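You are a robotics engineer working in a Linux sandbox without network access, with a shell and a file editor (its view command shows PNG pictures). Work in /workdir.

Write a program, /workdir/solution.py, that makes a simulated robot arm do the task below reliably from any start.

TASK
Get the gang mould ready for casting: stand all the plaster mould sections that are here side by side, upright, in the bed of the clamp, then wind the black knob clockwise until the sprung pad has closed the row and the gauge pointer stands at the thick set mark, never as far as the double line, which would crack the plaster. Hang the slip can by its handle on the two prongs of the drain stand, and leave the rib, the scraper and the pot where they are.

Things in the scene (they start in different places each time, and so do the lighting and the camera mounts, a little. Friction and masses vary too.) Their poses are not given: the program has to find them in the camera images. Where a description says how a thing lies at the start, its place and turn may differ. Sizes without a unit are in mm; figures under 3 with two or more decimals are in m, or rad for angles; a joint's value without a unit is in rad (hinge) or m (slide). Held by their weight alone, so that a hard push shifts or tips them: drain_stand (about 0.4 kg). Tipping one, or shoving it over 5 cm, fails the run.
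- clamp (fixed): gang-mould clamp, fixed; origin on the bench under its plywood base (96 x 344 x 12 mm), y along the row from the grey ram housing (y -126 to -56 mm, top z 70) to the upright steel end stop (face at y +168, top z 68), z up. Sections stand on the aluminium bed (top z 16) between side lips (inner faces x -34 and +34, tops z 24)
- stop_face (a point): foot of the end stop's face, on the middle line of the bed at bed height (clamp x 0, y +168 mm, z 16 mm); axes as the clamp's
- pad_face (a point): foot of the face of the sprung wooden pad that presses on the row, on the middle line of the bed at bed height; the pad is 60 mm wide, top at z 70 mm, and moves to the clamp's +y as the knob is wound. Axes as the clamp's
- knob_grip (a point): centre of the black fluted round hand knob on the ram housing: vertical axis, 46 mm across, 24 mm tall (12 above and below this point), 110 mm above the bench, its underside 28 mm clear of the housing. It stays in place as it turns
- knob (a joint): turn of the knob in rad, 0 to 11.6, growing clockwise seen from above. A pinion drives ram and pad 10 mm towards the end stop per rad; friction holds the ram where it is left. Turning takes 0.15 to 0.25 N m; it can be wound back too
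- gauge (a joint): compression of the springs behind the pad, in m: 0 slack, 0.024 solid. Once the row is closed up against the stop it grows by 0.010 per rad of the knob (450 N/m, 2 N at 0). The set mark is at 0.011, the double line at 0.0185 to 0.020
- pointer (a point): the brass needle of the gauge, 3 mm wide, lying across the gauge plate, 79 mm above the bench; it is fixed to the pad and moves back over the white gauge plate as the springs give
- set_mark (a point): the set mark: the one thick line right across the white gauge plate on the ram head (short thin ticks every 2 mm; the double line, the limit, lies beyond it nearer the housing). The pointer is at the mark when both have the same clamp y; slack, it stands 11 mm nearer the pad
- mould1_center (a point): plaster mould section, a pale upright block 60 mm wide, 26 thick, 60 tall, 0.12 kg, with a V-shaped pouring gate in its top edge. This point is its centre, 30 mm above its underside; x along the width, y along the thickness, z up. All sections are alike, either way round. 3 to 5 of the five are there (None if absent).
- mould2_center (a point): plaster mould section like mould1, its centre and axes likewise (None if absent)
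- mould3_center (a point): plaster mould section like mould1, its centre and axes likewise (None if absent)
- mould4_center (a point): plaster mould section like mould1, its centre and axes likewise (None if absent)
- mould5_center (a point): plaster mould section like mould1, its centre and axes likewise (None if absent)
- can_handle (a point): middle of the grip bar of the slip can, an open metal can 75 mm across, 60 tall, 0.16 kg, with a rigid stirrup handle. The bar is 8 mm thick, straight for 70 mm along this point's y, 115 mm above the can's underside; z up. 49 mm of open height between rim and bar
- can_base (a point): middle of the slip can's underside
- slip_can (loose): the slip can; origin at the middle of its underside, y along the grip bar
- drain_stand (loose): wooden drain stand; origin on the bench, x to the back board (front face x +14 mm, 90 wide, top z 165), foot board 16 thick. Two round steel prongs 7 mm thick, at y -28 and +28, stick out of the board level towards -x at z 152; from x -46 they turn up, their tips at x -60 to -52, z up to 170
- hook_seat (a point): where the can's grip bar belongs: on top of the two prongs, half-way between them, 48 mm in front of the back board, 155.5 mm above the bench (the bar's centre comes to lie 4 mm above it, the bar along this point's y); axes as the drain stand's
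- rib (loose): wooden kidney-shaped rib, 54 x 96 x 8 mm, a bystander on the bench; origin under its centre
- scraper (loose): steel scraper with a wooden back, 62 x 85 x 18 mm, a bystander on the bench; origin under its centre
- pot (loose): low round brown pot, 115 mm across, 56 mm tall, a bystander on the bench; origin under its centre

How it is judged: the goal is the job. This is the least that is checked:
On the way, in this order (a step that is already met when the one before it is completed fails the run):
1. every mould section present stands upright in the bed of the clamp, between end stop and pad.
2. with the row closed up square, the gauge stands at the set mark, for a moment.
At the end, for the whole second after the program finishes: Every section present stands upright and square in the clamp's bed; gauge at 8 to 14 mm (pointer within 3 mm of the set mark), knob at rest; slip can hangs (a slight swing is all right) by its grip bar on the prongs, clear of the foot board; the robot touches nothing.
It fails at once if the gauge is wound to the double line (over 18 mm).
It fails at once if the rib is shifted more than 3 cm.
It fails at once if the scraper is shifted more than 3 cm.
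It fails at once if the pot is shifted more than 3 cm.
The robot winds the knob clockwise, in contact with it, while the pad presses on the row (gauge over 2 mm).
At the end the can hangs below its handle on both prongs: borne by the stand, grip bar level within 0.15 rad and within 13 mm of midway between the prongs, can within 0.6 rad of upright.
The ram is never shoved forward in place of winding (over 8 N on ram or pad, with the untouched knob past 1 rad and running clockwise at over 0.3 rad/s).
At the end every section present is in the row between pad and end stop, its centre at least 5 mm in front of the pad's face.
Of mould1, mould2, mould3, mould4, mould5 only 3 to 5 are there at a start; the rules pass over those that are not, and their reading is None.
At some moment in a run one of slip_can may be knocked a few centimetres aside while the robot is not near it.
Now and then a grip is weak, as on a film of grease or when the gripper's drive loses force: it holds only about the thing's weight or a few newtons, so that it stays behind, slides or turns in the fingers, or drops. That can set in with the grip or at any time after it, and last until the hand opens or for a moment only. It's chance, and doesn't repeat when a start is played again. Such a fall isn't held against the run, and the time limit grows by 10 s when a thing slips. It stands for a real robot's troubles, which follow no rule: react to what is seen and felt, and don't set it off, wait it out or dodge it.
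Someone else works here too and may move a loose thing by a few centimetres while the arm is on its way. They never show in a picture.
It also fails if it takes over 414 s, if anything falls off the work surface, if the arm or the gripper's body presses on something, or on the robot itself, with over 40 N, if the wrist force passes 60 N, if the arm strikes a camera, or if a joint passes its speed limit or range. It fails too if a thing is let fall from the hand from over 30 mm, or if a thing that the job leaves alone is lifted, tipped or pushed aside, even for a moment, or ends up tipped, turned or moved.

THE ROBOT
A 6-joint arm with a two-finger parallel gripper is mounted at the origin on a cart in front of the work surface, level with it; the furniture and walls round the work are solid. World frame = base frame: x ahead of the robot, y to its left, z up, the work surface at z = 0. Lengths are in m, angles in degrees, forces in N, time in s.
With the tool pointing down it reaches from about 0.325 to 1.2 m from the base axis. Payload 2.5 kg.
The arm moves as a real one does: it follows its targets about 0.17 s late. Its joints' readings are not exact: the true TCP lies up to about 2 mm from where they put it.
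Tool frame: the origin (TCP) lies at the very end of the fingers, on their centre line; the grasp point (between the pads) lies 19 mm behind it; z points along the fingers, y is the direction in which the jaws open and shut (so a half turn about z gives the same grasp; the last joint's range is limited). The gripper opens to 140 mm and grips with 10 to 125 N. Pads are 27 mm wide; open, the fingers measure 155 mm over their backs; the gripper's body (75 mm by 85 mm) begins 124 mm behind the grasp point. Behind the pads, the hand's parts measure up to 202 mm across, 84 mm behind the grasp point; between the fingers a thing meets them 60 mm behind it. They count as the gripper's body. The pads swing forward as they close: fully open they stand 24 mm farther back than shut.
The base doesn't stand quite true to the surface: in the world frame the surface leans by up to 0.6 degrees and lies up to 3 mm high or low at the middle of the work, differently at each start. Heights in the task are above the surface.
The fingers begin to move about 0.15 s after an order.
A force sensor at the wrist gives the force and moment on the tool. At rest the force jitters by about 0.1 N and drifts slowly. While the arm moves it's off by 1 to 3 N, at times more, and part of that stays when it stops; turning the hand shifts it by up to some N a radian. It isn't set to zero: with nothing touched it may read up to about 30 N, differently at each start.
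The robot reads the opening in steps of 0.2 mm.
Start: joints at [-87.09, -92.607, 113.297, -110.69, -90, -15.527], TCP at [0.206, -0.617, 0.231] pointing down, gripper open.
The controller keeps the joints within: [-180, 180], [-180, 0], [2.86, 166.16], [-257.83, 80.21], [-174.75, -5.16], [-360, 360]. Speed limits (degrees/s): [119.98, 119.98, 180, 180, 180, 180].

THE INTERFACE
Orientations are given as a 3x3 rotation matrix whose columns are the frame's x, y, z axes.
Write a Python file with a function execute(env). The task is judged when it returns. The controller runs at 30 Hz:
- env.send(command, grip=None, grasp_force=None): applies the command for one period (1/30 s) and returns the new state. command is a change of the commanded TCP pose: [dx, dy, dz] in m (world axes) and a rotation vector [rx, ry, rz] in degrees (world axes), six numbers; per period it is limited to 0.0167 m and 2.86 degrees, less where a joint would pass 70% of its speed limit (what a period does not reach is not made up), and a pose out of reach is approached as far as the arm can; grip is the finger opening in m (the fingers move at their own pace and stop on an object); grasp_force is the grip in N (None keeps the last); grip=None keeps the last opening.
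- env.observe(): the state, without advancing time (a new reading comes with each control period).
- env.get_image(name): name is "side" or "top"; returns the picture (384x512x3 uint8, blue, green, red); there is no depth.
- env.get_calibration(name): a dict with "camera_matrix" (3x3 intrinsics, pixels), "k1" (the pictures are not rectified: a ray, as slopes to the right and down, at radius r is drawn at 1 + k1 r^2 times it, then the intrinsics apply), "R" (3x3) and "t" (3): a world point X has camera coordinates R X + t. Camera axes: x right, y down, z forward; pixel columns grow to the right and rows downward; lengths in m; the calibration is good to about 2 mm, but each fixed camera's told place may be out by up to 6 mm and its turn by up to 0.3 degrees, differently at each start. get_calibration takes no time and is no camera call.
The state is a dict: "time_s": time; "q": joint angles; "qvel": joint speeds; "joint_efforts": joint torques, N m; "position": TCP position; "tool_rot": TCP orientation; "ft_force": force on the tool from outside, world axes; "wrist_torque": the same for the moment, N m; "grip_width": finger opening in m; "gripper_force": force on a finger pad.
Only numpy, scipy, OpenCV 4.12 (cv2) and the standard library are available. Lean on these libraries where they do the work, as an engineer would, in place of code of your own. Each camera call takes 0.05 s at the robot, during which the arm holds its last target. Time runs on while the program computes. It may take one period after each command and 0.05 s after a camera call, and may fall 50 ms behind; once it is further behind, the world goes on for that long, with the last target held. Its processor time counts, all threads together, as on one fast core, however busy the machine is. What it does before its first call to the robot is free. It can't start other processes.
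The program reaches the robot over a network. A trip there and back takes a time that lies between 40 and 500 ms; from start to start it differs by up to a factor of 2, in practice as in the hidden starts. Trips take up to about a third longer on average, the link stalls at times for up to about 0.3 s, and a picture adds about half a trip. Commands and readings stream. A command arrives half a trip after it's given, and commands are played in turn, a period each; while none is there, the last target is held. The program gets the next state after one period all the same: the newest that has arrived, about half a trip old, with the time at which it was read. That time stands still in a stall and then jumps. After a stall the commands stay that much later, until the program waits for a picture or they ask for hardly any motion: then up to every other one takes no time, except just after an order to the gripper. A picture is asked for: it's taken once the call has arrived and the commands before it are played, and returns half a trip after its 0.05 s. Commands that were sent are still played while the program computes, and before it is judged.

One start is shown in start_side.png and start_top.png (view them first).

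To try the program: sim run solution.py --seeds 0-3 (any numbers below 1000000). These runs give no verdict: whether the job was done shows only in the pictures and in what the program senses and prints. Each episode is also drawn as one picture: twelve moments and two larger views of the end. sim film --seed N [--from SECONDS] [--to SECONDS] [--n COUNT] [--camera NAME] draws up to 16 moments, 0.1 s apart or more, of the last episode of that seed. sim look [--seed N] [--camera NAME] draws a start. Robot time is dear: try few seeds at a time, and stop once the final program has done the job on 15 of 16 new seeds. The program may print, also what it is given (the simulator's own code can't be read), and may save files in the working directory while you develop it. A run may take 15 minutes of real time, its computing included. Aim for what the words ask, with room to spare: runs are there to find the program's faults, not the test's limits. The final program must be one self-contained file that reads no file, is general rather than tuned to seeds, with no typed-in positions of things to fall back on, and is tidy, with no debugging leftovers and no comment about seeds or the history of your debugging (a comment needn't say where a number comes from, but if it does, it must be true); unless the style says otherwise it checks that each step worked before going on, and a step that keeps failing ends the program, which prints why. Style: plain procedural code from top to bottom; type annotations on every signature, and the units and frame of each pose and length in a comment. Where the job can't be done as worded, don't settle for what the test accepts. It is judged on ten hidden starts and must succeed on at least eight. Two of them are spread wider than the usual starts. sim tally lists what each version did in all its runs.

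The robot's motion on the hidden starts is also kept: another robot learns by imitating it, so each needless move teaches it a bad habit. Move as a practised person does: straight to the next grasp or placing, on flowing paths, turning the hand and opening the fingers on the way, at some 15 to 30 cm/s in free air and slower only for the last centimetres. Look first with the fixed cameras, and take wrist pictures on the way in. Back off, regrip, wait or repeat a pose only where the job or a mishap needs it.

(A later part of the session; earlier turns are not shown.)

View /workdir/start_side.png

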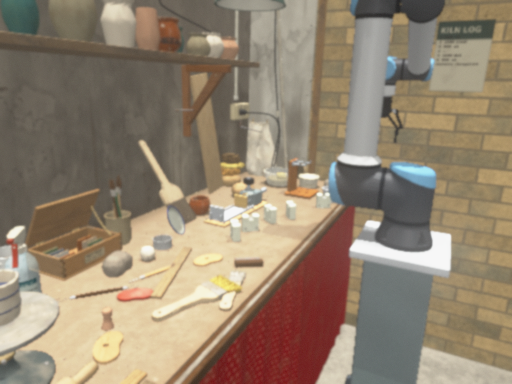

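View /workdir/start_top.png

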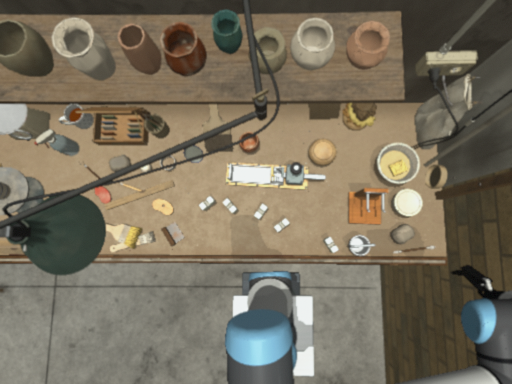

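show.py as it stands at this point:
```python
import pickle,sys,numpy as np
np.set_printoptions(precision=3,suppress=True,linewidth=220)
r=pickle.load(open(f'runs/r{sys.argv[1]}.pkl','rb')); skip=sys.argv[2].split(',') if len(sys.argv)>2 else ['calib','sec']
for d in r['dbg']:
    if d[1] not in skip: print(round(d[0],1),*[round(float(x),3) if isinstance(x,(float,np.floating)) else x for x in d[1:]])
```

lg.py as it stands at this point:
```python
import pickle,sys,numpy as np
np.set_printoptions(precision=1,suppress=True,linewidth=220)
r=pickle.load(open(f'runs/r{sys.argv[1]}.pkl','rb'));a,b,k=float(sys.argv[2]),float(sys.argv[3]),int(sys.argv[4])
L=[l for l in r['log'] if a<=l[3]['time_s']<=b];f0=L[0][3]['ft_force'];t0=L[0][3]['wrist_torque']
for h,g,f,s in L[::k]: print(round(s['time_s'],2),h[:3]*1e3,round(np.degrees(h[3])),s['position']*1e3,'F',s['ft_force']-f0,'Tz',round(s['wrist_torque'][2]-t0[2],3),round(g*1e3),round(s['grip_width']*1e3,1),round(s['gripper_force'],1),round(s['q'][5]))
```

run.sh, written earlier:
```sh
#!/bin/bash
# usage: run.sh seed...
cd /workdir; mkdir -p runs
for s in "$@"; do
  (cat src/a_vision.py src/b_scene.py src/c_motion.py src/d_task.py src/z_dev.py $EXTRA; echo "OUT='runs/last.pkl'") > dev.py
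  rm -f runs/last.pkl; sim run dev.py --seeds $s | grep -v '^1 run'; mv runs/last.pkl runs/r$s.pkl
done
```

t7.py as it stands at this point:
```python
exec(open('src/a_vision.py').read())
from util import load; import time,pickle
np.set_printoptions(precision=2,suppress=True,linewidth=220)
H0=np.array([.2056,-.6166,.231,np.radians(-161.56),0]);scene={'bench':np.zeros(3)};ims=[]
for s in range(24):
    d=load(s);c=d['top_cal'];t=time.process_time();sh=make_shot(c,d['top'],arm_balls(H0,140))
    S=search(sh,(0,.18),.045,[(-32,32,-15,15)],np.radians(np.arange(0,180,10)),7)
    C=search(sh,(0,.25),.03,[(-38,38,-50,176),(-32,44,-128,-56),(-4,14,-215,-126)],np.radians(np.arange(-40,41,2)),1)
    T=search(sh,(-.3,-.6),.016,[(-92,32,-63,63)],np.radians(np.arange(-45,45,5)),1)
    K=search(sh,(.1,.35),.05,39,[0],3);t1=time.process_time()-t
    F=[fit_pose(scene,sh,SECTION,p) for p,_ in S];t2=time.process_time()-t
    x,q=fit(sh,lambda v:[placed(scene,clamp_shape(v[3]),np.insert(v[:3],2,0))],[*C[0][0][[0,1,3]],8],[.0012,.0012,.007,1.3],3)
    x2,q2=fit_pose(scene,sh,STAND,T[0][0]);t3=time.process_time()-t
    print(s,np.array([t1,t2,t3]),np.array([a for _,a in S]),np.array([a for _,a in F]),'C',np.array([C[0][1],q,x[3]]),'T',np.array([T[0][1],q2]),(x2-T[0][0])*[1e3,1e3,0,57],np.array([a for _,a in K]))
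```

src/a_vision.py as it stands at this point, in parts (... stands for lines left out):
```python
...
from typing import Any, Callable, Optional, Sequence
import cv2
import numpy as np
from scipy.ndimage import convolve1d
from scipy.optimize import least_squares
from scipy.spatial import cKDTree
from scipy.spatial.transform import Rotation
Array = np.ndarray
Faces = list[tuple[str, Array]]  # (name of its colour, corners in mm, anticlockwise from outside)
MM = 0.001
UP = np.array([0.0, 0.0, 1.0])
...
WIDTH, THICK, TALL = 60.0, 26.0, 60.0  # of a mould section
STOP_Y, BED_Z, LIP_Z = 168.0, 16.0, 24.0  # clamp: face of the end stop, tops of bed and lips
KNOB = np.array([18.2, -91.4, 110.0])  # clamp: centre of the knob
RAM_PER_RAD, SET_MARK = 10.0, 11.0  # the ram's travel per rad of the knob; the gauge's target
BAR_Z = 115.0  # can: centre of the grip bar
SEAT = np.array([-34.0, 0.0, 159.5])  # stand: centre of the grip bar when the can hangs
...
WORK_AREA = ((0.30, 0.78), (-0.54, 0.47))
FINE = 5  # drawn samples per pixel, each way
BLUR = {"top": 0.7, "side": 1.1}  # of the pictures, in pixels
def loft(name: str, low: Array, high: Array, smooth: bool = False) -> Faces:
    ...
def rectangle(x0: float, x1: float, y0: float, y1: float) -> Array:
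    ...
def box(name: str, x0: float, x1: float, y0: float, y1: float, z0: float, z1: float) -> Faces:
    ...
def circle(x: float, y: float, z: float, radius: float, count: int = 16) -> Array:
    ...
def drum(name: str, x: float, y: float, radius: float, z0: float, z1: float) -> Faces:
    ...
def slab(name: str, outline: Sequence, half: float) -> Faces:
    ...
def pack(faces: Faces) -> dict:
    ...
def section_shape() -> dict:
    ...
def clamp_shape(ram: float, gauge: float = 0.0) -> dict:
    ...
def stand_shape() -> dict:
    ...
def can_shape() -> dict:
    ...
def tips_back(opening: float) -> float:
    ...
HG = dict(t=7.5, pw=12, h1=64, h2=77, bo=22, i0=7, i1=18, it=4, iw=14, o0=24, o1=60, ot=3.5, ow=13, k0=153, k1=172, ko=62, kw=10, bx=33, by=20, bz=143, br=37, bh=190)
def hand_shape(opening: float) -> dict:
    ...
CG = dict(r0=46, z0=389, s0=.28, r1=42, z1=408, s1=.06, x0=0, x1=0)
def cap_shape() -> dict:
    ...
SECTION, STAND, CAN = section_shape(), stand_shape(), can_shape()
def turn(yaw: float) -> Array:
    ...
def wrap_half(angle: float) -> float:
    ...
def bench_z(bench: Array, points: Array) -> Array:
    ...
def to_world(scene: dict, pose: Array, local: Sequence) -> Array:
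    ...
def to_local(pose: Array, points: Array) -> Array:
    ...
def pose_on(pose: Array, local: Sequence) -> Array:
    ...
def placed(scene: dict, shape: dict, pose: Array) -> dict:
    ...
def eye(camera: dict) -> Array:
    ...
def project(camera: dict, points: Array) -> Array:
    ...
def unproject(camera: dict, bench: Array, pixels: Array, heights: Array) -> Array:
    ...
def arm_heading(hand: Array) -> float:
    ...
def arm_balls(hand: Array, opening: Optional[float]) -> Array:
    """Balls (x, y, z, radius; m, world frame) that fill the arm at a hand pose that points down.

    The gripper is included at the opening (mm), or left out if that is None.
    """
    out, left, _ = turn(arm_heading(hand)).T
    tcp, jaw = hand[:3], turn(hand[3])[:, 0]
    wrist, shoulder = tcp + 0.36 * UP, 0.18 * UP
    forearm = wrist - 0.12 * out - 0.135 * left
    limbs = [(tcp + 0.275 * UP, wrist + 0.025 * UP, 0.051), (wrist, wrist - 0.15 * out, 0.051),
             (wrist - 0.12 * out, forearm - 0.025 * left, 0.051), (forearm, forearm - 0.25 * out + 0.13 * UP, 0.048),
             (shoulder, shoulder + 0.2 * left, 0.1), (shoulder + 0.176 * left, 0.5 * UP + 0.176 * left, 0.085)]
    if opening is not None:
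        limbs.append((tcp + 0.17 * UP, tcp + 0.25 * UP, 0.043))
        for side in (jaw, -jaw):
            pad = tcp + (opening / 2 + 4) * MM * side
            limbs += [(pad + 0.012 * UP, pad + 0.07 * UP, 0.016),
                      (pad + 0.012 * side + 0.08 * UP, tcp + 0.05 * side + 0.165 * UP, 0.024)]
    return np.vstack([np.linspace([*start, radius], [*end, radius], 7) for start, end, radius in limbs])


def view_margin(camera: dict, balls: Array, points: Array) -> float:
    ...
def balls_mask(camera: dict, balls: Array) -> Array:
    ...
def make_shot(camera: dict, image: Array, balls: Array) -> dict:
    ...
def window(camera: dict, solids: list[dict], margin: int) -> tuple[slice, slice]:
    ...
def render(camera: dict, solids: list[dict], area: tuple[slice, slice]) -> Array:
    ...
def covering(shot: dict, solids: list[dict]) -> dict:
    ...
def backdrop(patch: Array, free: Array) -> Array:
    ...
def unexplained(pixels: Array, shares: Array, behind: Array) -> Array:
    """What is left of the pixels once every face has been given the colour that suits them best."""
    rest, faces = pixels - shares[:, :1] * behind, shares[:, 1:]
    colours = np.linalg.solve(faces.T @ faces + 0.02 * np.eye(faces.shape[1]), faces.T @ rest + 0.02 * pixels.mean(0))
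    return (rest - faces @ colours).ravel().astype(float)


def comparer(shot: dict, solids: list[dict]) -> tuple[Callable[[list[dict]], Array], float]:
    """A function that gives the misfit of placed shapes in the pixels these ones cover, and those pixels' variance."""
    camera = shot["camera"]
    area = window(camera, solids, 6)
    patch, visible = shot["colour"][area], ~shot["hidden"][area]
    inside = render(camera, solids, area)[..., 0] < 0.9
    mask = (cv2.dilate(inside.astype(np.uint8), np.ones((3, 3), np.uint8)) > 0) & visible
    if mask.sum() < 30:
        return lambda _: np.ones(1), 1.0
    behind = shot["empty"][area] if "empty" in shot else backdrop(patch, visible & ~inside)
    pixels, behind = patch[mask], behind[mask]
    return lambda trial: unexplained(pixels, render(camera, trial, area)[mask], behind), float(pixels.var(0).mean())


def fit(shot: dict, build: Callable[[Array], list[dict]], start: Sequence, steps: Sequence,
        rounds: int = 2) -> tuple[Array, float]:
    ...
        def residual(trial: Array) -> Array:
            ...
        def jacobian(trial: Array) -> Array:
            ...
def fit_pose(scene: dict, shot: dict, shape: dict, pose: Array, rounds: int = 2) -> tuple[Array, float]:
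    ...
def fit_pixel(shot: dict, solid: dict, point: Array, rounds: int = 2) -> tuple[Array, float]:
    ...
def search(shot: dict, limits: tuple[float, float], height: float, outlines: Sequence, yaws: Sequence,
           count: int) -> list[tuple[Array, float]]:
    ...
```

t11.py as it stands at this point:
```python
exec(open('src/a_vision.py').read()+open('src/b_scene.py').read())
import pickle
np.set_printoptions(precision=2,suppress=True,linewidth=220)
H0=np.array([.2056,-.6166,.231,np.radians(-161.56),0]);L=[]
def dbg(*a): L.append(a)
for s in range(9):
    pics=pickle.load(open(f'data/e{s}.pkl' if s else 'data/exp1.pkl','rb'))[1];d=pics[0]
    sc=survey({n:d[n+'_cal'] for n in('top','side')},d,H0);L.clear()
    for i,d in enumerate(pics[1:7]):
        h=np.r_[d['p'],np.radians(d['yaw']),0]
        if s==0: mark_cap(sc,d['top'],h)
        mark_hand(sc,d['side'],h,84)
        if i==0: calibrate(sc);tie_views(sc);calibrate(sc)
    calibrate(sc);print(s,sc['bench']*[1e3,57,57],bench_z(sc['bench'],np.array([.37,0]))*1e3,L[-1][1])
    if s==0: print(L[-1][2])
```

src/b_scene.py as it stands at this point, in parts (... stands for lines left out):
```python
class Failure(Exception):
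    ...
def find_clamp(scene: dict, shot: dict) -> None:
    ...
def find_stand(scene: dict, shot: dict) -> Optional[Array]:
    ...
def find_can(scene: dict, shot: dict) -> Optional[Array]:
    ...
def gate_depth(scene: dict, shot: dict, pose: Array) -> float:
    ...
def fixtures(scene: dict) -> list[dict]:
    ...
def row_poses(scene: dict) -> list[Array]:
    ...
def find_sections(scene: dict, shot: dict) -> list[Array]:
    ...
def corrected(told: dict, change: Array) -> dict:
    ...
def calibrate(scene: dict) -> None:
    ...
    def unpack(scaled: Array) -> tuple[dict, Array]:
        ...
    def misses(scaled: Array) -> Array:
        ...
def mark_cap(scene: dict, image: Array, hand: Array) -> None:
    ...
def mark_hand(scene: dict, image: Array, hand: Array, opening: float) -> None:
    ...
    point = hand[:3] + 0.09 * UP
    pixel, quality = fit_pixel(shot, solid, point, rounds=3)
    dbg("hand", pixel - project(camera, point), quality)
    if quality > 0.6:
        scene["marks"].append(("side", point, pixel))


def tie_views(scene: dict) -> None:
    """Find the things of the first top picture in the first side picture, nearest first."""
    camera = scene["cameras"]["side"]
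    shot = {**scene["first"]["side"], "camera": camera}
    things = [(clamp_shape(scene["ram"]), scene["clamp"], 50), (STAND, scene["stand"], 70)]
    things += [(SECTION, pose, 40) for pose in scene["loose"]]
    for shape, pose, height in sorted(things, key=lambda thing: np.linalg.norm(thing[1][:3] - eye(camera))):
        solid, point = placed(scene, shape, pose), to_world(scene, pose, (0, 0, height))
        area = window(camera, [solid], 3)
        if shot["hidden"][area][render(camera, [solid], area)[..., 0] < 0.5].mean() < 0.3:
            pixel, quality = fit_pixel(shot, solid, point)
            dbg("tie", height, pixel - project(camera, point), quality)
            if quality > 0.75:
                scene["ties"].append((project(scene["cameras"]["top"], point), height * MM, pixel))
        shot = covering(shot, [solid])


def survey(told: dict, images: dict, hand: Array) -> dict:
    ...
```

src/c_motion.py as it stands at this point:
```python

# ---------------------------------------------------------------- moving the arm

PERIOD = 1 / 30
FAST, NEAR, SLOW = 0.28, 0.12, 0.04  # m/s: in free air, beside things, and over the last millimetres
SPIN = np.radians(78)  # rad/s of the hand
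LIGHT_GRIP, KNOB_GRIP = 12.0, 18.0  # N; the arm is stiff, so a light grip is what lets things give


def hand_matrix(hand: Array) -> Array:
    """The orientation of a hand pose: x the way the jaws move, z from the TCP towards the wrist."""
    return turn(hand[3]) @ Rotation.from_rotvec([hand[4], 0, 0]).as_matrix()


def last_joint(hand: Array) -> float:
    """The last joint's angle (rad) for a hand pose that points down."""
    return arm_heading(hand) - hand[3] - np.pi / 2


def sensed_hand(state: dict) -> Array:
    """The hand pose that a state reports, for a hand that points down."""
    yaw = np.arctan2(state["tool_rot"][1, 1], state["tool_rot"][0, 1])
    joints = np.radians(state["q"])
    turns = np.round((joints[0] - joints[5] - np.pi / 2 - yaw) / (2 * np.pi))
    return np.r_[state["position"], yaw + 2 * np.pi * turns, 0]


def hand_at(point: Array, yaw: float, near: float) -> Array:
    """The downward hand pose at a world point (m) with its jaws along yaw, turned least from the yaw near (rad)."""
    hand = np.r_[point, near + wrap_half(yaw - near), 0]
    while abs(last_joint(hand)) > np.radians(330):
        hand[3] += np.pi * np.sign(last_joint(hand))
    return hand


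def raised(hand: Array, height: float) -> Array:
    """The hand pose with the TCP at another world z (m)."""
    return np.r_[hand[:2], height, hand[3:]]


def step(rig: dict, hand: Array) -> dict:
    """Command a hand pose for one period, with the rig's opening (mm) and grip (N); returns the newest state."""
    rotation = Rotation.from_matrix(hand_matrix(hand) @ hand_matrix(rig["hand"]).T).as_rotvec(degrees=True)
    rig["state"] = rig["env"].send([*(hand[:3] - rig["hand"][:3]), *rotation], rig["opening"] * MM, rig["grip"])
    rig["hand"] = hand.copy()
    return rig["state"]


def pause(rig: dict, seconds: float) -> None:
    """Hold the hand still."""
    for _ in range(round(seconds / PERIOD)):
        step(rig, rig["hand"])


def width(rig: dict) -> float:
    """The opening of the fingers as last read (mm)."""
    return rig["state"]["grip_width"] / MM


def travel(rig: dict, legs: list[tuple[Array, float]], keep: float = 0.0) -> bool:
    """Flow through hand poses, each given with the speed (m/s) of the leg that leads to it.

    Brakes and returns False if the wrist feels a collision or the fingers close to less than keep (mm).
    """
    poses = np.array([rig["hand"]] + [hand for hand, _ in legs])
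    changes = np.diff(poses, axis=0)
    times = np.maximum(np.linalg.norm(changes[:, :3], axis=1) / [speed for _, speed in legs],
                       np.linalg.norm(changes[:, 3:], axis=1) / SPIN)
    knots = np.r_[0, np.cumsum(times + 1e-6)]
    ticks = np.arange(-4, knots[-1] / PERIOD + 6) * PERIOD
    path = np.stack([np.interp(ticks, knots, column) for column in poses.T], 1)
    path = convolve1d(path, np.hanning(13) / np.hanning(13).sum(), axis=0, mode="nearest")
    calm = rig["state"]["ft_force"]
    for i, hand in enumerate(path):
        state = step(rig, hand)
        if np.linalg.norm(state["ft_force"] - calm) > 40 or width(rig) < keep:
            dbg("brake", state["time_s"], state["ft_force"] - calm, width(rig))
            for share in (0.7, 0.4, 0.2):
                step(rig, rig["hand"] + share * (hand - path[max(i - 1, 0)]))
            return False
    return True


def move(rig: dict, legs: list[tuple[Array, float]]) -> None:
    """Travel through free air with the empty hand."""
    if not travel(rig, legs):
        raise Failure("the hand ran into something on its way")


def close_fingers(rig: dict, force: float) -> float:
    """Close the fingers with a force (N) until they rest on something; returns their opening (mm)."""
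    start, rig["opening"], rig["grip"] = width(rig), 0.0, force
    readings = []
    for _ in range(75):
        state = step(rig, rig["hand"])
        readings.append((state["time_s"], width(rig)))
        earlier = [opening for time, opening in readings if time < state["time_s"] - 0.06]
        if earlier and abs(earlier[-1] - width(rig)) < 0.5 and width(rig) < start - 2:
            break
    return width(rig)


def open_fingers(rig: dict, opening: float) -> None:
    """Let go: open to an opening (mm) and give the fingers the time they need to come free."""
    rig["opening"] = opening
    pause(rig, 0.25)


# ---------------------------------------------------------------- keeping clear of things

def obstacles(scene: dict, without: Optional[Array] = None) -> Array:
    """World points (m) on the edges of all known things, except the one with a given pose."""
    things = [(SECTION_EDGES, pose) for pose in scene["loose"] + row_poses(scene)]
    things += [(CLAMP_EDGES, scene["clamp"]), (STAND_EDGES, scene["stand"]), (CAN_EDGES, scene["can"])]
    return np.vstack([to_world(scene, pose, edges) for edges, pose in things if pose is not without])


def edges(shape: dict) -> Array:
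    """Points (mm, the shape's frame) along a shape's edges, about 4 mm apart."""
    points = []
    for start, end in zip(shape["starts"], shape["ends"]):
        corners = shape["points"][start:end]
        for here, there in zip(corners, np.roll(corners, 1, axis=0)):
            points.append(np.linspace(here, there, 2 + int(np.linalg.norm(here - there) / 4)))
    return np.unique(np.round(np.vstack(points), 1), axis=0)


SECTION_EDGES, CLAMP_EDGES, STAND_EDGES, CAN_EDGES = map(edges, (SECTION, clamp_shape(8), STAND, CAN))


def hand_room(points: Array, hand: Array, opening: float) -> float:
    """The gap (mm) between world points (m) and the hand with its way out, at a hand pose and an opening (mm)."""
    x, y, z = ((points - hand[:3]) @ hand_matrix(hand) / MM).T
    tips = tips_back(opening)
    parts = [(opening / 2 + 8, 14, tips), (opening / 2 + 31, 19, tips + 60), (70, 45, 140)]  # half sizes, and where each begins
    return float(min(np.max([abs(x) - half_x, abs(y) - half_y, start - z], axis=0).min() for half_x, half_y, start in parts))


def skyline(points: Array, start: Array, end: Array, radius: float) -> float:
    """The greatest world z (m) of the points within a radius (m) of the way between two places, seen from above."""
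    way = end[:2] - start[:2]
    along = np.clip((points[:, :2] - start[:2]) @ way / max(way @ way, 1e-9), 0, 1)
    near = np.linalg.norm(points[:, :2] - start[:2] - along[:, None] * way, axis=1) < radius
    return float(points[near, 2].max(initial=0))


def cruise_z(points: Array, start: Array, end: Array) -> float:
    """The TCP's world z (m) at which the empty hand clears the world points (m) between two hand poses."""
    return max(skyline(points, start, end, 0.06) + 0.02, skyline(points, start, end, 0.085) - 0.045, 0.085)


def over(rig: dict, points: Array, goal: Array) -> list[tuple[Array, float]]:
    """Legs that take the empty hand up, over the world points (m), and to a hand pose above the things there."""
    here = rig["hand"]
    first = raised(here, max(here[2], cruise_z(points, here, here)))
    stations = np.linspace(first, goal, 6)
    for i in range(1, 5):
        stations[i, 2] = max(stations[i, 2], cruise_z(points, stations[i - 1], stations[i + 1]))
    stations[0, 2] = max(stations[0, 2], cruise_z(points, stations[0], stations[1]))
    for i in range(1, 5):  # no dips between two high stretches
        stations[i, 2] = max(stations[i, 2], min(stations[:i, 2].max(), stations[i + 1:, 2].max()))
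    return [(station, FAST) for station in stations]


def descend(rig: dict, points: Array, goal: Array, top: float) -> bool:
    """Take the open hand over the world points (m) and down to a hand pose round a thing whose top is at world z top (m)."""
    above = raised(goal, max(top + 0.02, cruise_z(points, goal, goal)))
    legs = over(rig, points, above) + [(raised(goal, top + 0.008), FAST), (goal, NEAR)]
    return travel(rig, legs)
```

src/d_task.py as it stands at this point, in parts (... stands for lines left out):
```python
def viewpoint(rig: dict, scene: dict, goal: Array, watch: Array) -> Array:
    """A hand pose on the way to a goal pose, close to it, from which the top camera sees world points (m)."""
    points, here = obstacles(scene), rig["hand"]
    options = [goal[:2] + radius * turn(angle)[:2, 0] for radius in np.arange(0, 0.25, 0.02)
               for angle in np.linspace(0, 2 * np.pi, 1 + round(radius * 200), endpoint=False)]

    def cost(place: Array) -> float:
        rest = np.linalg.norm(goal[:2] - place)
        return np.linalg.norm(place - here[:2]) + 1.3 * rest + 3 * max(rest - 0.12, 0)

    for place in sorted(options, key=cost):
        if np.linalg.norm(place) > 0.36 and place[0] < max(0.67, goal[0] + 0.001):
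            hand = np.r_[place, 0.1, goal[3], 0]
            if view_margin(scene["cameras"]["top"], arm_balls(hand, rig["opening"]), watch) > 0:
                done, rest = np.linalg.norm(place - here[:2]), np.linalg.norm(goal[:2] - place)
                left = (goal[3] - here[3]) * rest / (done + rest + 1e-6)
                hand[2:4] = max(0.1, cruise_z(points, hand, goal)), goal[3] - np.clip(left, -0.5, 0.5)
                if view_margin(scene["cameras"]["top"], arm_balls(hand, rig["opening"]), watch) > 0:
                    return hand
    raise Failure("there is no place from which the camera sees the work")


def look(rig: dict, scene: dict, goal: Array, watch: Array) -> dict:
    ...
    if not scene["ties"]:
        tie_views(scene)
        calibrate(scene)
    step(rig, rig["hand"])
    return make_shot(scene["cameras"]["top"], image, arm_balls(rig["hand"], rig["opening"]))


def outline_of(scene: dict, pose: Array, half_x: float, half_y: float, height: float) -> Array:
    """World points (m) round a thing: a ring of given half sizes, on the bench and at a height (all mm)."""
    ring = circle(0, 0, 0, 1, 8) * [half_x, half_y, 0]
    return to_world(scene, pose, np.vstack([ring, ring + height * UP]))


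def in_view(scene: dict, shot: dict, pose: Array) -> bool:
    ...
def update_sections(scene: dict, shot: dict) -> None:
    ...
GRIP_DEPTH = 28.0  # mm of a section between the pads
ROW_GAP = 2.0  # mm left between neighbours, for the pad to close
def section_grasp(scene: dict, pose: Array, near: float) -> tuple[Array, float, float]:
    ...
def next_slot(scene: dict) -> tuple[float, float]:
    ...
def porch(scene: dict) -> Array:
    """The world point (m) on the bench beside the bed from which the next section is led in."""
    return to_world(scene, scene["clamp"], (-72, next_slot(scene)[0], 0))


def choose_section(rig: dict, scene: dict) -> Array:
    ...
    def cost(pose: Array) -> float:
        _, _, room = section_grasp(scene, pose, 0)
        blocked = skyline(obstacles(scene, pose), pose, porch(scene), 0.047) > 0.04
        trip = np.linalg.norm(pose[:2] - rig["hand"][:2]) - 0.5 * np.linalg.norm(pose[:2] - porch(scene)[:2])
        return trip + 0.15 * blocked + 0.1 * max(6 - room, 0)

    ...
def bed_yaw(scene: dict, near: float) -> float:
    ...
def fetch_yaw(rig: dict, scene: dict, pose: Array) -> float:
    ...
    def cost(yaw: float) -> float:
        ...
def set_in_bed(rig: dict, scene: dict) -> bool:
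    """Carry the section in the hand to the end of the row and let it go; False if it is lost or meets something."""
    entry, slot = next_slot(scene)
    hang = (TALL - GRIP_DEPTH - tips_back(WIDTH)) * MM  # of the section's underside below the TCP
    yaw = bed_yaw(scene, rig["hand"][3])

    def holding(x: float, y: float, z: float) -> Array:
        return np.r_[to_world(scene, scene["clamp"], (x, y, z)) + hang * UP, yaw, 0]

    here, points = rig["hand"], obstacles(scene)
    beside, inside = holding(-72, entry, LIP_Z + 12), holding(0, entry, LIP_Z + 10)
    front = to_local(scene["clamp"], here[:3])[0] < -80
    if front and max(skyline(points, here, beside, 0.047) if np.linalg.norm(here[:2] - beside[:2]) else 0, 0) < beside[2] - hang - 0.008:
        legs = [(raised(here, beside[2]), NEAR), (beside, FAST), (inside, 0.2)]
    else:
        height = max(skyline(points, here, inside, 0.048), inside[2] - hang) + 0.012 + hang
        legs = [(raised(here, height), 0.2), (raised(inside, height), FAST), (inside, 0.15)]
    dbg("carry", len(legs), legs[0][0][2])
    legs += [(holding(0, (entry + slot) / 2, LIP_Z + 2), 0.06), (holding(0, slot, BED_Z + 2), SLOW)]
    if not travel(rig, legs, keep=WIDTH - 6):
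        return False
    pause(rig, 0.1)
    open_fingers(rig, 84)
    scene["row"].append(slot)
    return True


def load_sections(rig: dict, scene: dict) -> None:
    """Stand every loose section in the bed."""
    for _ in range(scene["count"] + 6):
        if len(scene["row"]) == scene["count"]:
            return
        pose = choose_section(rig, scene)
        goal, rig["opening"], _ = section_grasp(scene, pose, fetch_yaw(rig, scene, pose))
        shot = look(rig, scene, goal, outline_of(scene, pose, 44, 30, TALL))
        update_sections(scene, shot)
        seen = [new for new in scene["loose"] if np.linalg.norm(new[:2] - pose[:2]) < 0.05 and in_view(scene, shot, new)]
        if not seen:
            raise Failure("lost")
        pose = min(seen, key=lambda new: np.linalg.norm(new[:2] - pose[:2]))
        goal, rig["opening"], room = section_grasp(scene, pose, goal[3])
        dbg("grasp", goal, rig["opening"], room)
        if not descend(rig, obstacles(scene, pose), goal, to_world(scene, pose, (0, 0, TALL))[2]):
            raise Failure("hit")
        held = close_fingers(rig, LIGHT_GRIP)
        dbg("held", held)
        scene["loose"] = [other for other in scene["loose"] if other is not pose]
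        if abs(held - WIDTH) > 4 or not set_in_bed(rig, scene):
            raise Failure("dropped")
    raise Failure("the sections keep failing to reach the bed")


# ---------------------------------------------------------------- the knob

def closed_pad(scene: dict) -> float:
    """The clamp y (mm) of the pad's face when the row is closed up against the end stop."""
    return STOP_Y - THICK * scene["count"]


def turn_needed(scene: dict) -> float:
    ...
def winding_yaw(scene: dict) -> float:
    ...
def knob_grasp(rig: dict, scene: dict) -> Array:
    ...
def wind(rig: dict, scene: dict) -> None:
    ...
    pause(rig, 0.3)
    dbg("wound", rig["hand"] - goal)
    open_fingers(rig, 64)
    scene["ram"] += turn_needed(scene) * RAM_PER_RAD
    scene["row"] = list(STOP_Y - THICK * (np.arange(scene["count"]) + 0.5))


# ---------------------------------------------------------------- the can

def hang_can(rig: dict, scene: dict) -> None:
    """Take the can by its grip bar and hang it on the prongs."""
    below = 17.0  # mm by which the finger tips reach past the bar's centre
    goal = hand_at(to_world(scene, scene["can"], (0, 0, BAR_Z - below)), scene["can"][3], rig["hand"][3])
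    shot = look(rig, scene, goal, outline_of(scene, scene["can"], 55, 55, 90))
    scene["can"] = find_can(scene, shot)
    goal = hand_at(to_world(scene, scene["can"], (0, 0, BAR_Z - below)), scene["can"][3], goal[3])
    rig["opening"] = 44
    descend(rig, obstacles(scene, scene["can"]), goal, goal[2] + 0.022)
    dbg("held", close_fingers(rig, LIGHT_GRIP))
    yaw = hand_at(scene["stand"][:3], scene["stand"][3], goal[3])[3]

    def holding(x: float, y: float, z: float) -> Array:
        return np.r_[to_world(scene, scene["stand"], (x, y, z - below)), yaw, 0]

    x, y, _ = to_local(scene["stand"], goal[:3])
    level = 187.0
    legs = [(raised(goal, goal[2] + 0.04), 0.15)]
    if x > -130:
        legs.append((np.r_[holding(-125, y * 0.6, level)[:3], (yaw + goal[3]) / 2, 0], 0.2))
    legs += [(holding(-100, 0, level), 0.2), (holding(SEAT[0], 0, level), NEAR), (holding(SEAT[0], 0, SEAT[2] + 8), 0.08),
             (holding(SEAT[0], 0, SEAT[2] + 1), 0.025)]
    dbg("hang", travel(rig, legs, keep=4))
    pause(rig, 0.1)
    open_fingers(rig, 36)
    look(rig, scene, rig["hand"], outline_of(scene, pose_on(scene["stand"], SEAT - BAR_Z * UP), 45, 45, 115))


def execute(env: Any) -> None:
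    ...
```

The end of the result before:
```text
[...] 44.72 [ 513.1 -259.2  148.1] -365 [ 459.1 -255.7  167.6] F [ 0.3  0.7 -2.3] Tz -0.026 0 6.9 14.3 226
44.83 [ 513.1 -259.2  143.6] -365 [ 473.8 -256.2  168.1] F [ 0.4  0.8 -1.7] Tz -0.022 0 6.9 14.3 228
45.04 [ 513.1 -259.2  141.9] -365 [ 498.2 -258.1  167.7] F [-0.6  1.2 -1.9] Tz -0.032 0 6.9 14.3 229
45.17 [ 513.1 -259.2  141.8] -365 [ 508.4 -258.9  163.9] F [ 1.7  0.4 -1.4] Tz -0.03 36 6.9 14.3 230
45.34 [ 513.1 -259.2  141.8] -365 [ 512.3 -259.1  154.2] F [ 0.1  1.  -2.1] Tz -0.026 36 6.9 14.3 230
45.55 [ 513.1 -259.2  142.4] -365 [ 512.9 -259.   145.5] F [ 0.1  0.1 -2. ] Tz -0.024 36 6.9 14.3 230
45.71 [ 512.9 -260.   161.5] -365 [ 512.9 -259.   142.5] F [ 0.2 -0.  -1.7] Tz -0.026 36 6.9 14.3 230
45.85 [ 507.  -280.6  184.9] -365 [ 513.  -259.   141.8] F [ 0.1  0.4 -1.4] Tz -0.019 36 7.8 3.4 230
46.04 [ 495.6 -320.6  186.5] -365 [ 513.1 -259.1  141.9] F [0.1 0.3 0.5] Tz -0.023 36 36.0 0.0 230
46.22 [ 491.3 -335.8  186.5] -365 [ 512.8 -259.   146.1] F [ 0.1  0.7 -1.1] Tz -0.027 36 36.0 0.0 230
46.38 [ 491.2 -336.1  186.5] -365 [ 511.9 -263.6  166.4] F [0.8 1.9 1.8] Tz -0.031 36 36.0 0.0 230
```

```bash
cd /workdir; cat > kn.py <<'E'
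import pickle,sys,numpy as np
np.set_printoptions(precision=2,suppress=True,linewidth=220)
r=pickle.load(open(f'runs/r{sys.argv[1]}.pkl','rb'))
t0=[d[0] for d in r['dbg'] if d[1]=='knob'][0];t1=[d[0] for d in r['dbg'] if d[1]=='wound'][0]
calm=[l for l in r['log'] if l[3]['time_s']<t0-.3][-1][3]['ft_force']
L=[l[3] for l in r['log'] if t0<=l[3]['time_s']<=t1]
P=np.array([s['position'][:2] for s in L])*1e3;F=np.array([s['ft_force']-calm for s in L]);th=np.array([np.arctan2(s['tool_rot'][1,1],s['tool_rot'][0,1]) for s in L])
z=P@[1,1j];f=F[:,:2]@[1,1j];e=np.exp(1j*th)
for name,cols in (('iso',[z-z[0]]),('aniso',[z-z[0],np.conj(z-z[0])])):
    A=np.c_[np.ones(len(z)),e,np.array(cols).T];x=np.linalg.lstsq(A,f,rcond=None)[0];print(name,x,np.std(A@x-f))
for C in (.03,.05,.07,.1):
    A=np.c_[np.ones(len(z)),e];x=np.linalg.lstsq(A,z+C*f-z[0],rcond=None)[0];print(C,x,np.std(A@x-(z+C*f-z[0])))
E
python3 kn.py 7
```

```text
iso [-22.6  -7.04j  -3.65-17.8j   -6.62 -5.08j] 8.197224804432793
aniso [-13.98 -3.1j   -2.48-13.62j  -1.55 -9.04j  -1.21 +6.24j] 6.160317600401649
0.03 [-2.4 +0.2j  -0.07-1.29j] 0.6853591734619416
0.05 [-2.55+0.27j -0.27-1.55j] 0.6949403509633465
0.07 [-2.71+0.33j -0.46-1.81j] 0.7642911391766672
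0.1 [-2.94+0.43j -0.75-2.2j ] 0.9491524641021194
```

```bash
cd /workdir; python3 - <<'E'
s=open('src/a_vision.py').read()
s=s.replace("wrist + 0.025 * UP, 0.051), (wrist, wrist - 0.15 * out, 0.051)","wrist + 0.02 * UP, 0.048), (wrist, wrist - 0.14 * out, 0.048)").replace("forearm - 0.025 * left, 0.051)","forearm - 0.02 * left, 0.048)").replace("0.13 * UP, 0.048)","0.13 * UP, 0.046)")
s=s.replace('''def comparer(shot: dict, solids: list[dict]) ->''','''def comparer(shot: dict, solids: list[dict]) ->''')
open('src/a_vision.py','w').write(s)

s=open('src/b_scene.py').read()
a=s.index("def tie_views")
s=s[:a]+'''def hidden_share(shot: dict, solid: dict) -> float:
    """The share of a placed shape's pixels that are hidden in a shot."""
    area = window(shot["camera"], [solid], 3)
    return float(shot["hidden"][area][render(shot["camera"], [solid], area)[..., 0] < 0.5].mean())


'''+s[a:]
s=s.replace('''        area = window(camera, [solid], 3)
        if shot["hidden"][area][render(camera, [solid], area)[..., 0] < 0.5].mean() < 0.3:''','''        if hidden_share(shot, solid) < 0.3:''')
open('src/b_scene.py','w').write(s)

s=open('src/c_motion.py').read()
s=s.replace("12.0, 18.0","12.0, 15.0")
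a=s.index("def descend")
s=s[:a]+'''def hover(points: Array, goal: Array, top: float) -> Array:
    """The hand pose from which to go down to a goal pose round a thing whose top is at world z top (m)."""
    return raised(goal, max(top + 0.022, cruise_z(points, goal, goal)))


def descend(rig: dict, points: Array, goal: Array, top: float) -> None:
    """Take the open hand over the world points (m) and down to a goal pose round a thing whose top is at z top (m)."""
    move(rig, over(rig, points, hover(points, goal, top)) + [(raised(goal, top + 0.008), FAST), (goal, NEAR)])

'''
open('src/c_motion.py','w').write(s)

s=open('src/d_task.py').read()
a=s.index("def look(");b=s.index("def outline_of")
s=s[:a]+'''def picture(rig: dict, scene: dict, names: Sequence[str]) -> dict:
    """Let the arm settle and take shots with the named cameras, calibrating them against the hand as well.

    Until the two views are tied together, both cameras are used.
    """
    pause(rig, 0.2)
    images = {name: rig["env"].get_image(name) for name in (names if scene["ties"] else ("top", "side"))}
    if "top" in images:
        mark_cap(scene, images["top"], rig["hand"])
    if "side" in images:
        mark_hand(scene, images["side"], rig["hand"], rig["opening"])
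    if len({name for name, _, _ in scene["marks"]}) < 2:
        raise Failure("the cameras do not see the robot's hand")
    calibrate(scene)
    if not scene["ties"]:
        tie_views(scene)
        calibrate(scene)
    balls = arm_balls(rig["hand"], rig["opening"])
    return {name: make_shot(scene["cameras"][name], image, balls) for name, image in images.items()}


def look(rig: dict, scene: dict, goal: Array, watch: Array) -> dict:
    """Move towards a goal hand pose and take a top shot that shows world points (m)."""
    move(rig, over(rig, obstacles(scene), viewpoint(rig, scene, goal, watch)))
    return picture(rig, scene, ["top"])["top"]


'''+s[b:]
s=s.replace("np.arange(0, 0.25, 0.02)","np.arange(0, 0.36, 0.02)").replace("round(radius * 200)","round(radius * 160)").replace("if np.linalg.norm(place) > 0.36 and place[0] < max(0.67, goal[0] + 0.001):","if np.linalg.norm(place) > 0.36 and 0.25 < place[0] < max(0.67, goal[0] + 0.001) and -0.55 < place[1] < 0.42:")
s=s.replace('''    beside, inside = holding(-72, entry, LIP_Z + 12), holding(0, entry, LIP_Z + 10)
''','''    beside, inside = holding(-60, entry, LIP_Z + 20), holding(0, entry, LIP_Z + 18)
''').replace("max(skyline(points, here, beside, 0.047) if np.linalg.norm(here[:2] - beside[:2]) else 0, 0) < beside[2] - hang - 0.008","skyline(points, here, np.r_[porch(scene), 0], 0.045) < beside[2] - hang - 0.012")
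s=s.replace("(-72, next_slot","(-80, next_slot").replace("holding(-60, entry","holding(-80, entry").replace("porch(scene), 0.047) > 0.04","porch(scene), 0.045) > 0.035")
a=s.index("def load_sections");b=s.index("# ---------------------------------------------------------------- the knob")
s=s[:a]+'''def side_shot_of(scene: dict, shot: dict, pose: Array) -> dict:
    """A side shot in which the sections that stand in front of the one at a pose count as hidden."""
    def distance(thing: Array) -> float:
        return np.linalg.norm(thing[:3] - eye(shot["camera"]))

    return covering(shot, [placed(scene, SECTION, other) for other in scene["loose"] if distance(other) < distance(pose)])


def reach_section(rig: dict, scene: dict, pose: Array) -> Optional[Array]:
    """Bring the open hand close to a section and make sure of its place; returns its pose, or None if it is gone.

    From straight above it only the side camera sees it. If that view is blocked, or shows that the
    section has been moved, the top camera looks past the hand.
    """
    goal, rig["opening"], _ = section_grasp(scene, pose, fetch_yaw(rig, scene, pose))
    above, camera = hover(obstacles(scene), goal, to_world(scene, pose, (0, 0, TALL))[2]), scene["cameras"]["side"]
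    foreseen = {**scene["first"]["side"], "camera": camera, "hidden": balls_mask(camera, arm_balls(above, rig["opening"]))}
    if hidden_share(side_shot_of(scene, foreseen, pose), placed(scene, SECTION, pose)) < 0.45:
        move(rig, over(rig, obstacles(scene), above))
        shot = side_shot_of(scene, picture(rig, scene, ["side"])["side"], pose)
        centre = to_world(scene, pose, (0, 0, TALL / 2))
        pixel, quality = fit_pixel(shot, placed(scene, SECTION, pose), centre, rounds=3)
        dbg("check", pixel - project(shot["camera"], centre), quality)
        if quality > 0.75 and np.linalg.norm(pixel - project(shot["camera"], centre)) < 1.1:
            return pose
    for half_size in (38, 70):
        shot = look(rig, scene, goal, outline_of(scene, pose, half_size + 4, half_size - 12, TALL))
        update_sections(scene, shot)
        seen = [new for new in scene["loose"] if np.linalg.norm(new[:2] - pose[:2]) < 0.05 and in_view(scene, shot, new)]
        if seen:
            return min(seen, key=lambda new: np.linalg.norm(new[:2] - pose[:2]))
    return None


def load_sections(rig: dict, scene: dict) -> None:
    """Stand every loose section in the bed."""
    for _ in range(scene["count"] + 6):
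        if len(scene["row"]) == scene["count"]:
            return
        if len(scene["row"]) + len(scene["loose"]) < scene["count"]:
            move(rig, [(raised(rig["hand"], 0.15), FAST), (np.r_[0.45, -0.4, 0.2, rig["hand"][3], 0], FAST)])
            update_sections(scene, picture(rig, scene, ["top", "side"])["top"])
            if len(scene["row"]) + len(scene["loose"]) < scene["count"]:
                raise Failure("lost")
        pose = reach_section(rig, scene, choose_section(rig, scene))
        if pose is None:
            continue
        goal, rig["opening"], room = section_grasp(scene, pose, fetch_yaw(rig, scene, pose))
        dbg("grasp", goal, rig["opening"], room)
        descend(rig, obstacles(scene, pose), goal, to_world(scene, pose, (0, 0, TALL))[2])
        held = close_fingers(rig, LIGHT_GRIP)
        dbg("held", held)
        scene["loose"] = [other for other in scene["loose"] if other is not pose]
        if abs(held - WIDTH) > 4 or not set_in_bed(rig, scene):
            dbg("dropped")
            open_fingers(rig, 84)
    raise Failure("the sections keep failing to reach the bed")


'''+s[b:]
a=s.index("def wind(");b=s.index("# ---------------------------------------------------------------- the can")
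s=s[:a]+'''def knob_orbit(readings: list[tuple[complex, complex]], yaw: float) -> Array:
    """Where the TCP should be (x, y in m, from where it took the knob) at a yaw (rad) for the knob to feel no push.

    Gripped off its axis, the knob makes the TCP circle that axis. readings are the hand's heading and
    the place at which the push would have vanished, both as x + iy; the latest count most.
    """
    headings, places = np.array(readings).T
    weights = 0.98 ** np.arange(len(places))[::-1]
    terms = np.vstack([np.c_[np.ones(len(places)), headings] * weights[:, None], 0.15 * np.eye(2)])
    axis, offset = np.linalg.lstsq(terms, np.r_[places * weights, 0, 0], rcond=None)[0]
    place = axis + offset * np.exp(1j * yaw)
    return np.array([place.real, place.imag])


def wind(rig: dict, scene: dict) -> None:
    """Take the knob, turn it by what the gauge needs, yielding to its axis, and let go."""
    goal, angle = knob_grasp(rig, scene), turn_needed(scene)
    rig["opening"] = 70
    descend(rig, obstacles(scene), goal, goal[2] + 0.032)
    calm = rig["state"]["ft_force"]
    held = close_fingers(rig, KNOB_GRIP)
    dbg("knob", held, rig["state"]["ft_force"] - calm, angle, goal)
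    if abs(held - 45) > 4:
        raise Failure("the fingers did not close on the knob")
    rates = np.convolve(np.ones(int(abs(angle) / SPIN / PERIOD) + 1), np.hanning(33))
    readings = []
    for turned in np.cumsum(rates) / rates.sum() * angle:
        state = rig["state"]
        ease = state["position"] - goal[:3] + (state["ft_force"] - calm) * KNOB_GIVE
        readings.append((complex(*state["tool_rot"][:2, 1]), complex(*ease[:2])))
        shift = goal[:2] + knob_orbit(readings, goal[3] - turned) - rig["hand"][:2]
        step(rig, np.r_[rig["hand"][:2] + np.clip(0.3 * shift, -0.2 * MM, 0.2 * MM), goal[2], goal[3] - turned, 0])
    pause(rig, 0.1)
    dbg("wound", knob_orbit(readings, 0) / 2e-3 + knob_orbit(readings, np.pi) / 2e-3)
    open_fingers(rig, 64)
    scene["ram"] += angle * RAM_PER_RAD
    scene["row"] = list(STOP_Y - THICK * (np.arange(scene["count"]) + 0.5))


'''+s[b:]
s=s.replace("def closed_pad",'''KNOB_GIVE = 0.04 * MM  # m/N by which the fingers give sideways


def closed_pad''')
s=s.replace('scene["can"], 55, 55, 90)','scene["can"], 36, 36, 70)').replace("45, 45, 115))","36, 36, 70))")
open('src/d_task.py','w').write(s)
E
./run.sh 7 3; python3 show.py 3; python3 lg.py 7 27 37 9
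```

```text
seed 7: stopped at 42.32 s: the force at the wrist passed 60 N (42.32 s, 0.88 s of it while the program computed)
  peaks (forces smoothed over 0.04 s; joint_speed as a share of its limit): {'wrist_N': 74.67, 'joint_speed': 0.52}; upsets: ['slip_can knocked at 10.9 s']
seed 7 drawn, picture: /workdir/pics/film_39_7.png
seed 3: ran (57.23 s, 1.3 s of it while the program computed)
  peaks (forces smoothed over 0.04 s; joint_speed as a share of its limit): {'wrist_N': 28.4, 'joint_speed': 0.61}; upsets: ['mould1 was moved 25 mm at 3.4 s', 'slip_can knocked at 31.2 s']
seed 3 drawn, picture: /workdir/pics/film_40_3.png
0 can [ 0.359 -0.347  0.     2.864] 0.923 0.905
0 can [ 0.609 -0.015  0.    -0.035] 0.797 0.706
3.7 cap [ 1.389 -0.234] 0.982
3.7 hand [ 0.28  -2.199] 0.942
3.7 tie 40 [-0.966  2.488] 0.958
3.7 tie 40 [-1.018  1.917] 0.952
3.7 tie 40 [-0.623  1.912] 0.954
3.7 tie 50 [-0.479  0.909] 0.96
3.7 tie 40 [-0.033  1.415] 0.944
3.7 tie 70 [0.192 1.23 ] 0.971
3.7 again [-0.141  0.214] -0.294
3.7 again [-0.032 -0.039] 0.207
3.7 again [ 0.377 -0.004] -0.196
3.7 again [-0.245  0.049] -0.315
3.7 grasp [ 0.503 -0.229  0.026 -3.276  0.   ] 84.0 36.766
7.5 held 59.769
7.5 carry 3 0.115
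12.4 hand [-0.164 -0.448] 0.941
12.4 check [0. 0.] 0.93
12.4 grasp [ 0.449  0.215  0.024 -3.138  0.   ] 84.0 44.208
14.9 held 59.769
14.9 carry 3 0.068
18.8 hand [-0.383  0.057] 0.926
18.8 check [0. 0.] 0.941
18.8 grasp [ 0.37   0.326  0.023 -3.398  0.   ] 84.0 113.232
21.3 held 59.54
21.3 carry 3 0.069
25.5 hand [0.097 0.357] 0.885
25.5 check [0. 0.] 0.931
25.5 grasp [ 0.416  0.098  0.024 -3.933  0.   ] 84.0 61.722
28.0 held 59.54
28.0 carry 3 0.069
32.4 hand [-0.137  0.132] 0.838
32.4 check [ 0.109 -0.12 ] 0.97
32.4 grasp [ 0.462 -0.104  0.025 -1.672  0.   ] 84.0 70.18
34.7 held 59.769
34.7 carry 3 0.069
39.0 cap [-1.552 -0.01 ] 0.982
41.3 knob 45.113 [1.087 1.516 3.202] 4.634 [ 0.624 -0.011  0.087 -3.11   0.   ]
45.8 wound [0.393 1.546]
48.7 cap [-0.112 -0.62 ] 0.982
48.7 can [ 0.315 -0.351  0.     0.135] 0.802 0.719
48.7 can [ 0.609 -0.012  0.     0.015] 0.799 0.709
51.5 held 6.87
53.7 hang True
55.0 cap [-0.048 -0.518] 0.975
27.02 [586.    0.4 137.7] 82 [585.2   2.2 142.9] F [0. 0. 0.] Tz 0.0 70 84.0 0.0 -189
27.32 [587.3  -2.  101. ] 82 [585.2   2.2 142.9] F [-0.   0.  -0.1] Tz 0.0 70 84.0 0.0 -189
27.6 [587.3  -2.   88.7] 82 [586.5  -0.  134.6] F [-0.3 -0.5  0.7] Tz -0.006 0 70.1 0.0 -190
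27.86 [587.3  -2.   88.7] 82 [587.2  -1.9 106. ] F [ 0.  -0.1 -0.2] Tz 0.001 0 70.1 0.0 -190
28.23 [587.3  -2.   88.7] 82 [587.2  -2.   89.2] F [-0.4  0.3 -0.2] Tz -0.0 0 49.7 0.0 -190
28.52 [587.4  -1.   88.7] 82 [587.7  -0.8  89.3] F [-5.3 17.3 17.3] Tz 0.018 0 45.6 13.7 -190
28.82 [587.5  -0.2  88.7] 78 [587.7  -0.8  89.3] F [-5.5 17.  17.4] Tz 0.016 0 45.6 13.7 -190
29.13 [587.7  -0.2  88.7] 63 [587.8  -0.3  89.3] F [-7.9  5.  16.2] Tz 0.114 0 45.3 13.8 -189
29.41 [587.8  -0.5  88.7] 41 [587.7  -0.4  89.3] F [-9.2 -0.9 16.3] Tz 0.151 0 45.3 14.0 -184
29.73 [586.4  -1.8  88.7] 17 [587.7  -0.9  89.3] F [-13.9  -8.5  16.9] Tz 0.194 0 45.3 14.9 -168
30.02 [584.8  -3.1  88.7] -6 [587.4  -1.9  89.3] F [-18.7 -13.8  20.4] Tz 0.199 0 45.3 16.0 -146
30.29 [583.4  -3.3  88.7] -29 [586.2  -2.6  89.2] F [-15.4  -7.   19.6] Tz 0.176 0 45.3 14.8 -125
30.52 [582.4  -2.5  88.7] -53 [585.2  -3.   89.2] F [-11.3   0.4  17.2] Tz 0.118 0 45.3 14.2 -108
30.89 [581.8  -1.2  88.7] -76 [583.7  -2.9  89.1] F [-7.9  8.2 15.1] Tz 0.102 0 45.3 13.9 -82
31.18 [581.7   0.2  88.7] -99 [582.7  -2.1  89.1] F [-4.9  8.7 11.8] Tz 0.058 0 45.3 14.0 -60
31.52 [582.1   1.5  88.7] -123 [582.1  -0.8  89.1] F [-3.   8.4  9.1] Tz 0.019 0 45.3 14.3 -33
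31.81 [583.    2.5  88.7] -146 [582.    0.5  89. ] F [-2.4  7.5  6.8] Tz -0.009 0 45.3 14.4 -10
32.02 [584.2   3.1  88.7] -169 [582.3   1.4  89.1] F [-0.9  6.   5.2] Tz -0.037 0 45.3 14.6 7
32.34 [585.4   3.2  88.7] -193 [583.1   2.5  89.1] F [-1.1  4.   3.9] Tz -0.029 0 45.3 14.5 31
32.66 [586.6   2.7  88.7] -216 [584.2   3.1  89. ] F [-0.3  2.7  4.6] Tz -0.009 0 45.3 14.6 56
33.01 [587.4   1.9  88.7] -239 [585.6   3.2  89. ] F [-0.8  2.2  4.9] Tz 0.031 0 45.3 14.7 83
33.31 [587.8   0.8  88.7] -263 [586.7   2.7  89. ] F [-0.5  0.   4.5] Tz 0.061 0 45.3 14.7 107
33.62 [587.8  -0.4  88.7] -286 [587.5   1.9  89. ] F [-0.6 -0.8  4.5] Tz 0.116 0 45.3 14.7 131
33.91 [587.3  -1.5  88.7] -309 [588.    0.8  88.9] F [-0.2 -2.   1.4] Tz 0.161 0 45.3 14.9 153
34.23 [586.5  -2.3  88.7] -333 [588.   -0.5  88.9] F [-0.  -3.   2.2] Tz 0.177 0 45.3 15.0 178
34.51 [585.5  -2.8  88.7] -356 [587.6  -1.5  88.9] F [-1.3 -3.3  1.8] Tz 0.169 0 45.3 15.0 200
34.82 [584.3  -2.8  88.7] -379 [586.7  -2.5  88.9] F [-4.1 -3.4  2.8] Tz 0.168 0 45.3 15.1 224
35.12 [583.1  -2.3  88.7] -403 [585.5  -2.9  88.9] F [-6.  -1.5  6.2] Tz 0.131 0 45.3 15.2 247
35.42 [582.2  -1.4  88.7] -426 [584.2  -2.8  88.8] F [-7.1 -0.3  8.5] Tz 0.103 0 45.3 15.3 270
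35.73 [581.8  -0.3  88.7] -445 [583.   -2.1  88.8] F [-8.3  3.8  8.9] Tz 0.074 0 45.3 15.4 295
36.03 [581.7   0.4  88.7] -452 [582.2  -1.1  88.8] F [-5.   4.7  5. ] Tz 0.055 0 45.3 15.3 318
36.26 [581.8   0.5  88.7] -452 [581.9  -0.3  88.9] F [-2.9  4.1  4.9] Tz 0.036 0 45.3 15.2 333
36.62 [581.8   0.5  88.7] -452 [581.9   0.4  88.8] F [-0.1  0.9  1. ] Tz 0.016 64 45.3 15.1 344
36.88 [581.2  -0.3 116.3] -452 [581.9   0.5  88.9] F [-0.2  0.3  1.2] Tz 0.004 64 45.3 15.1 345
```

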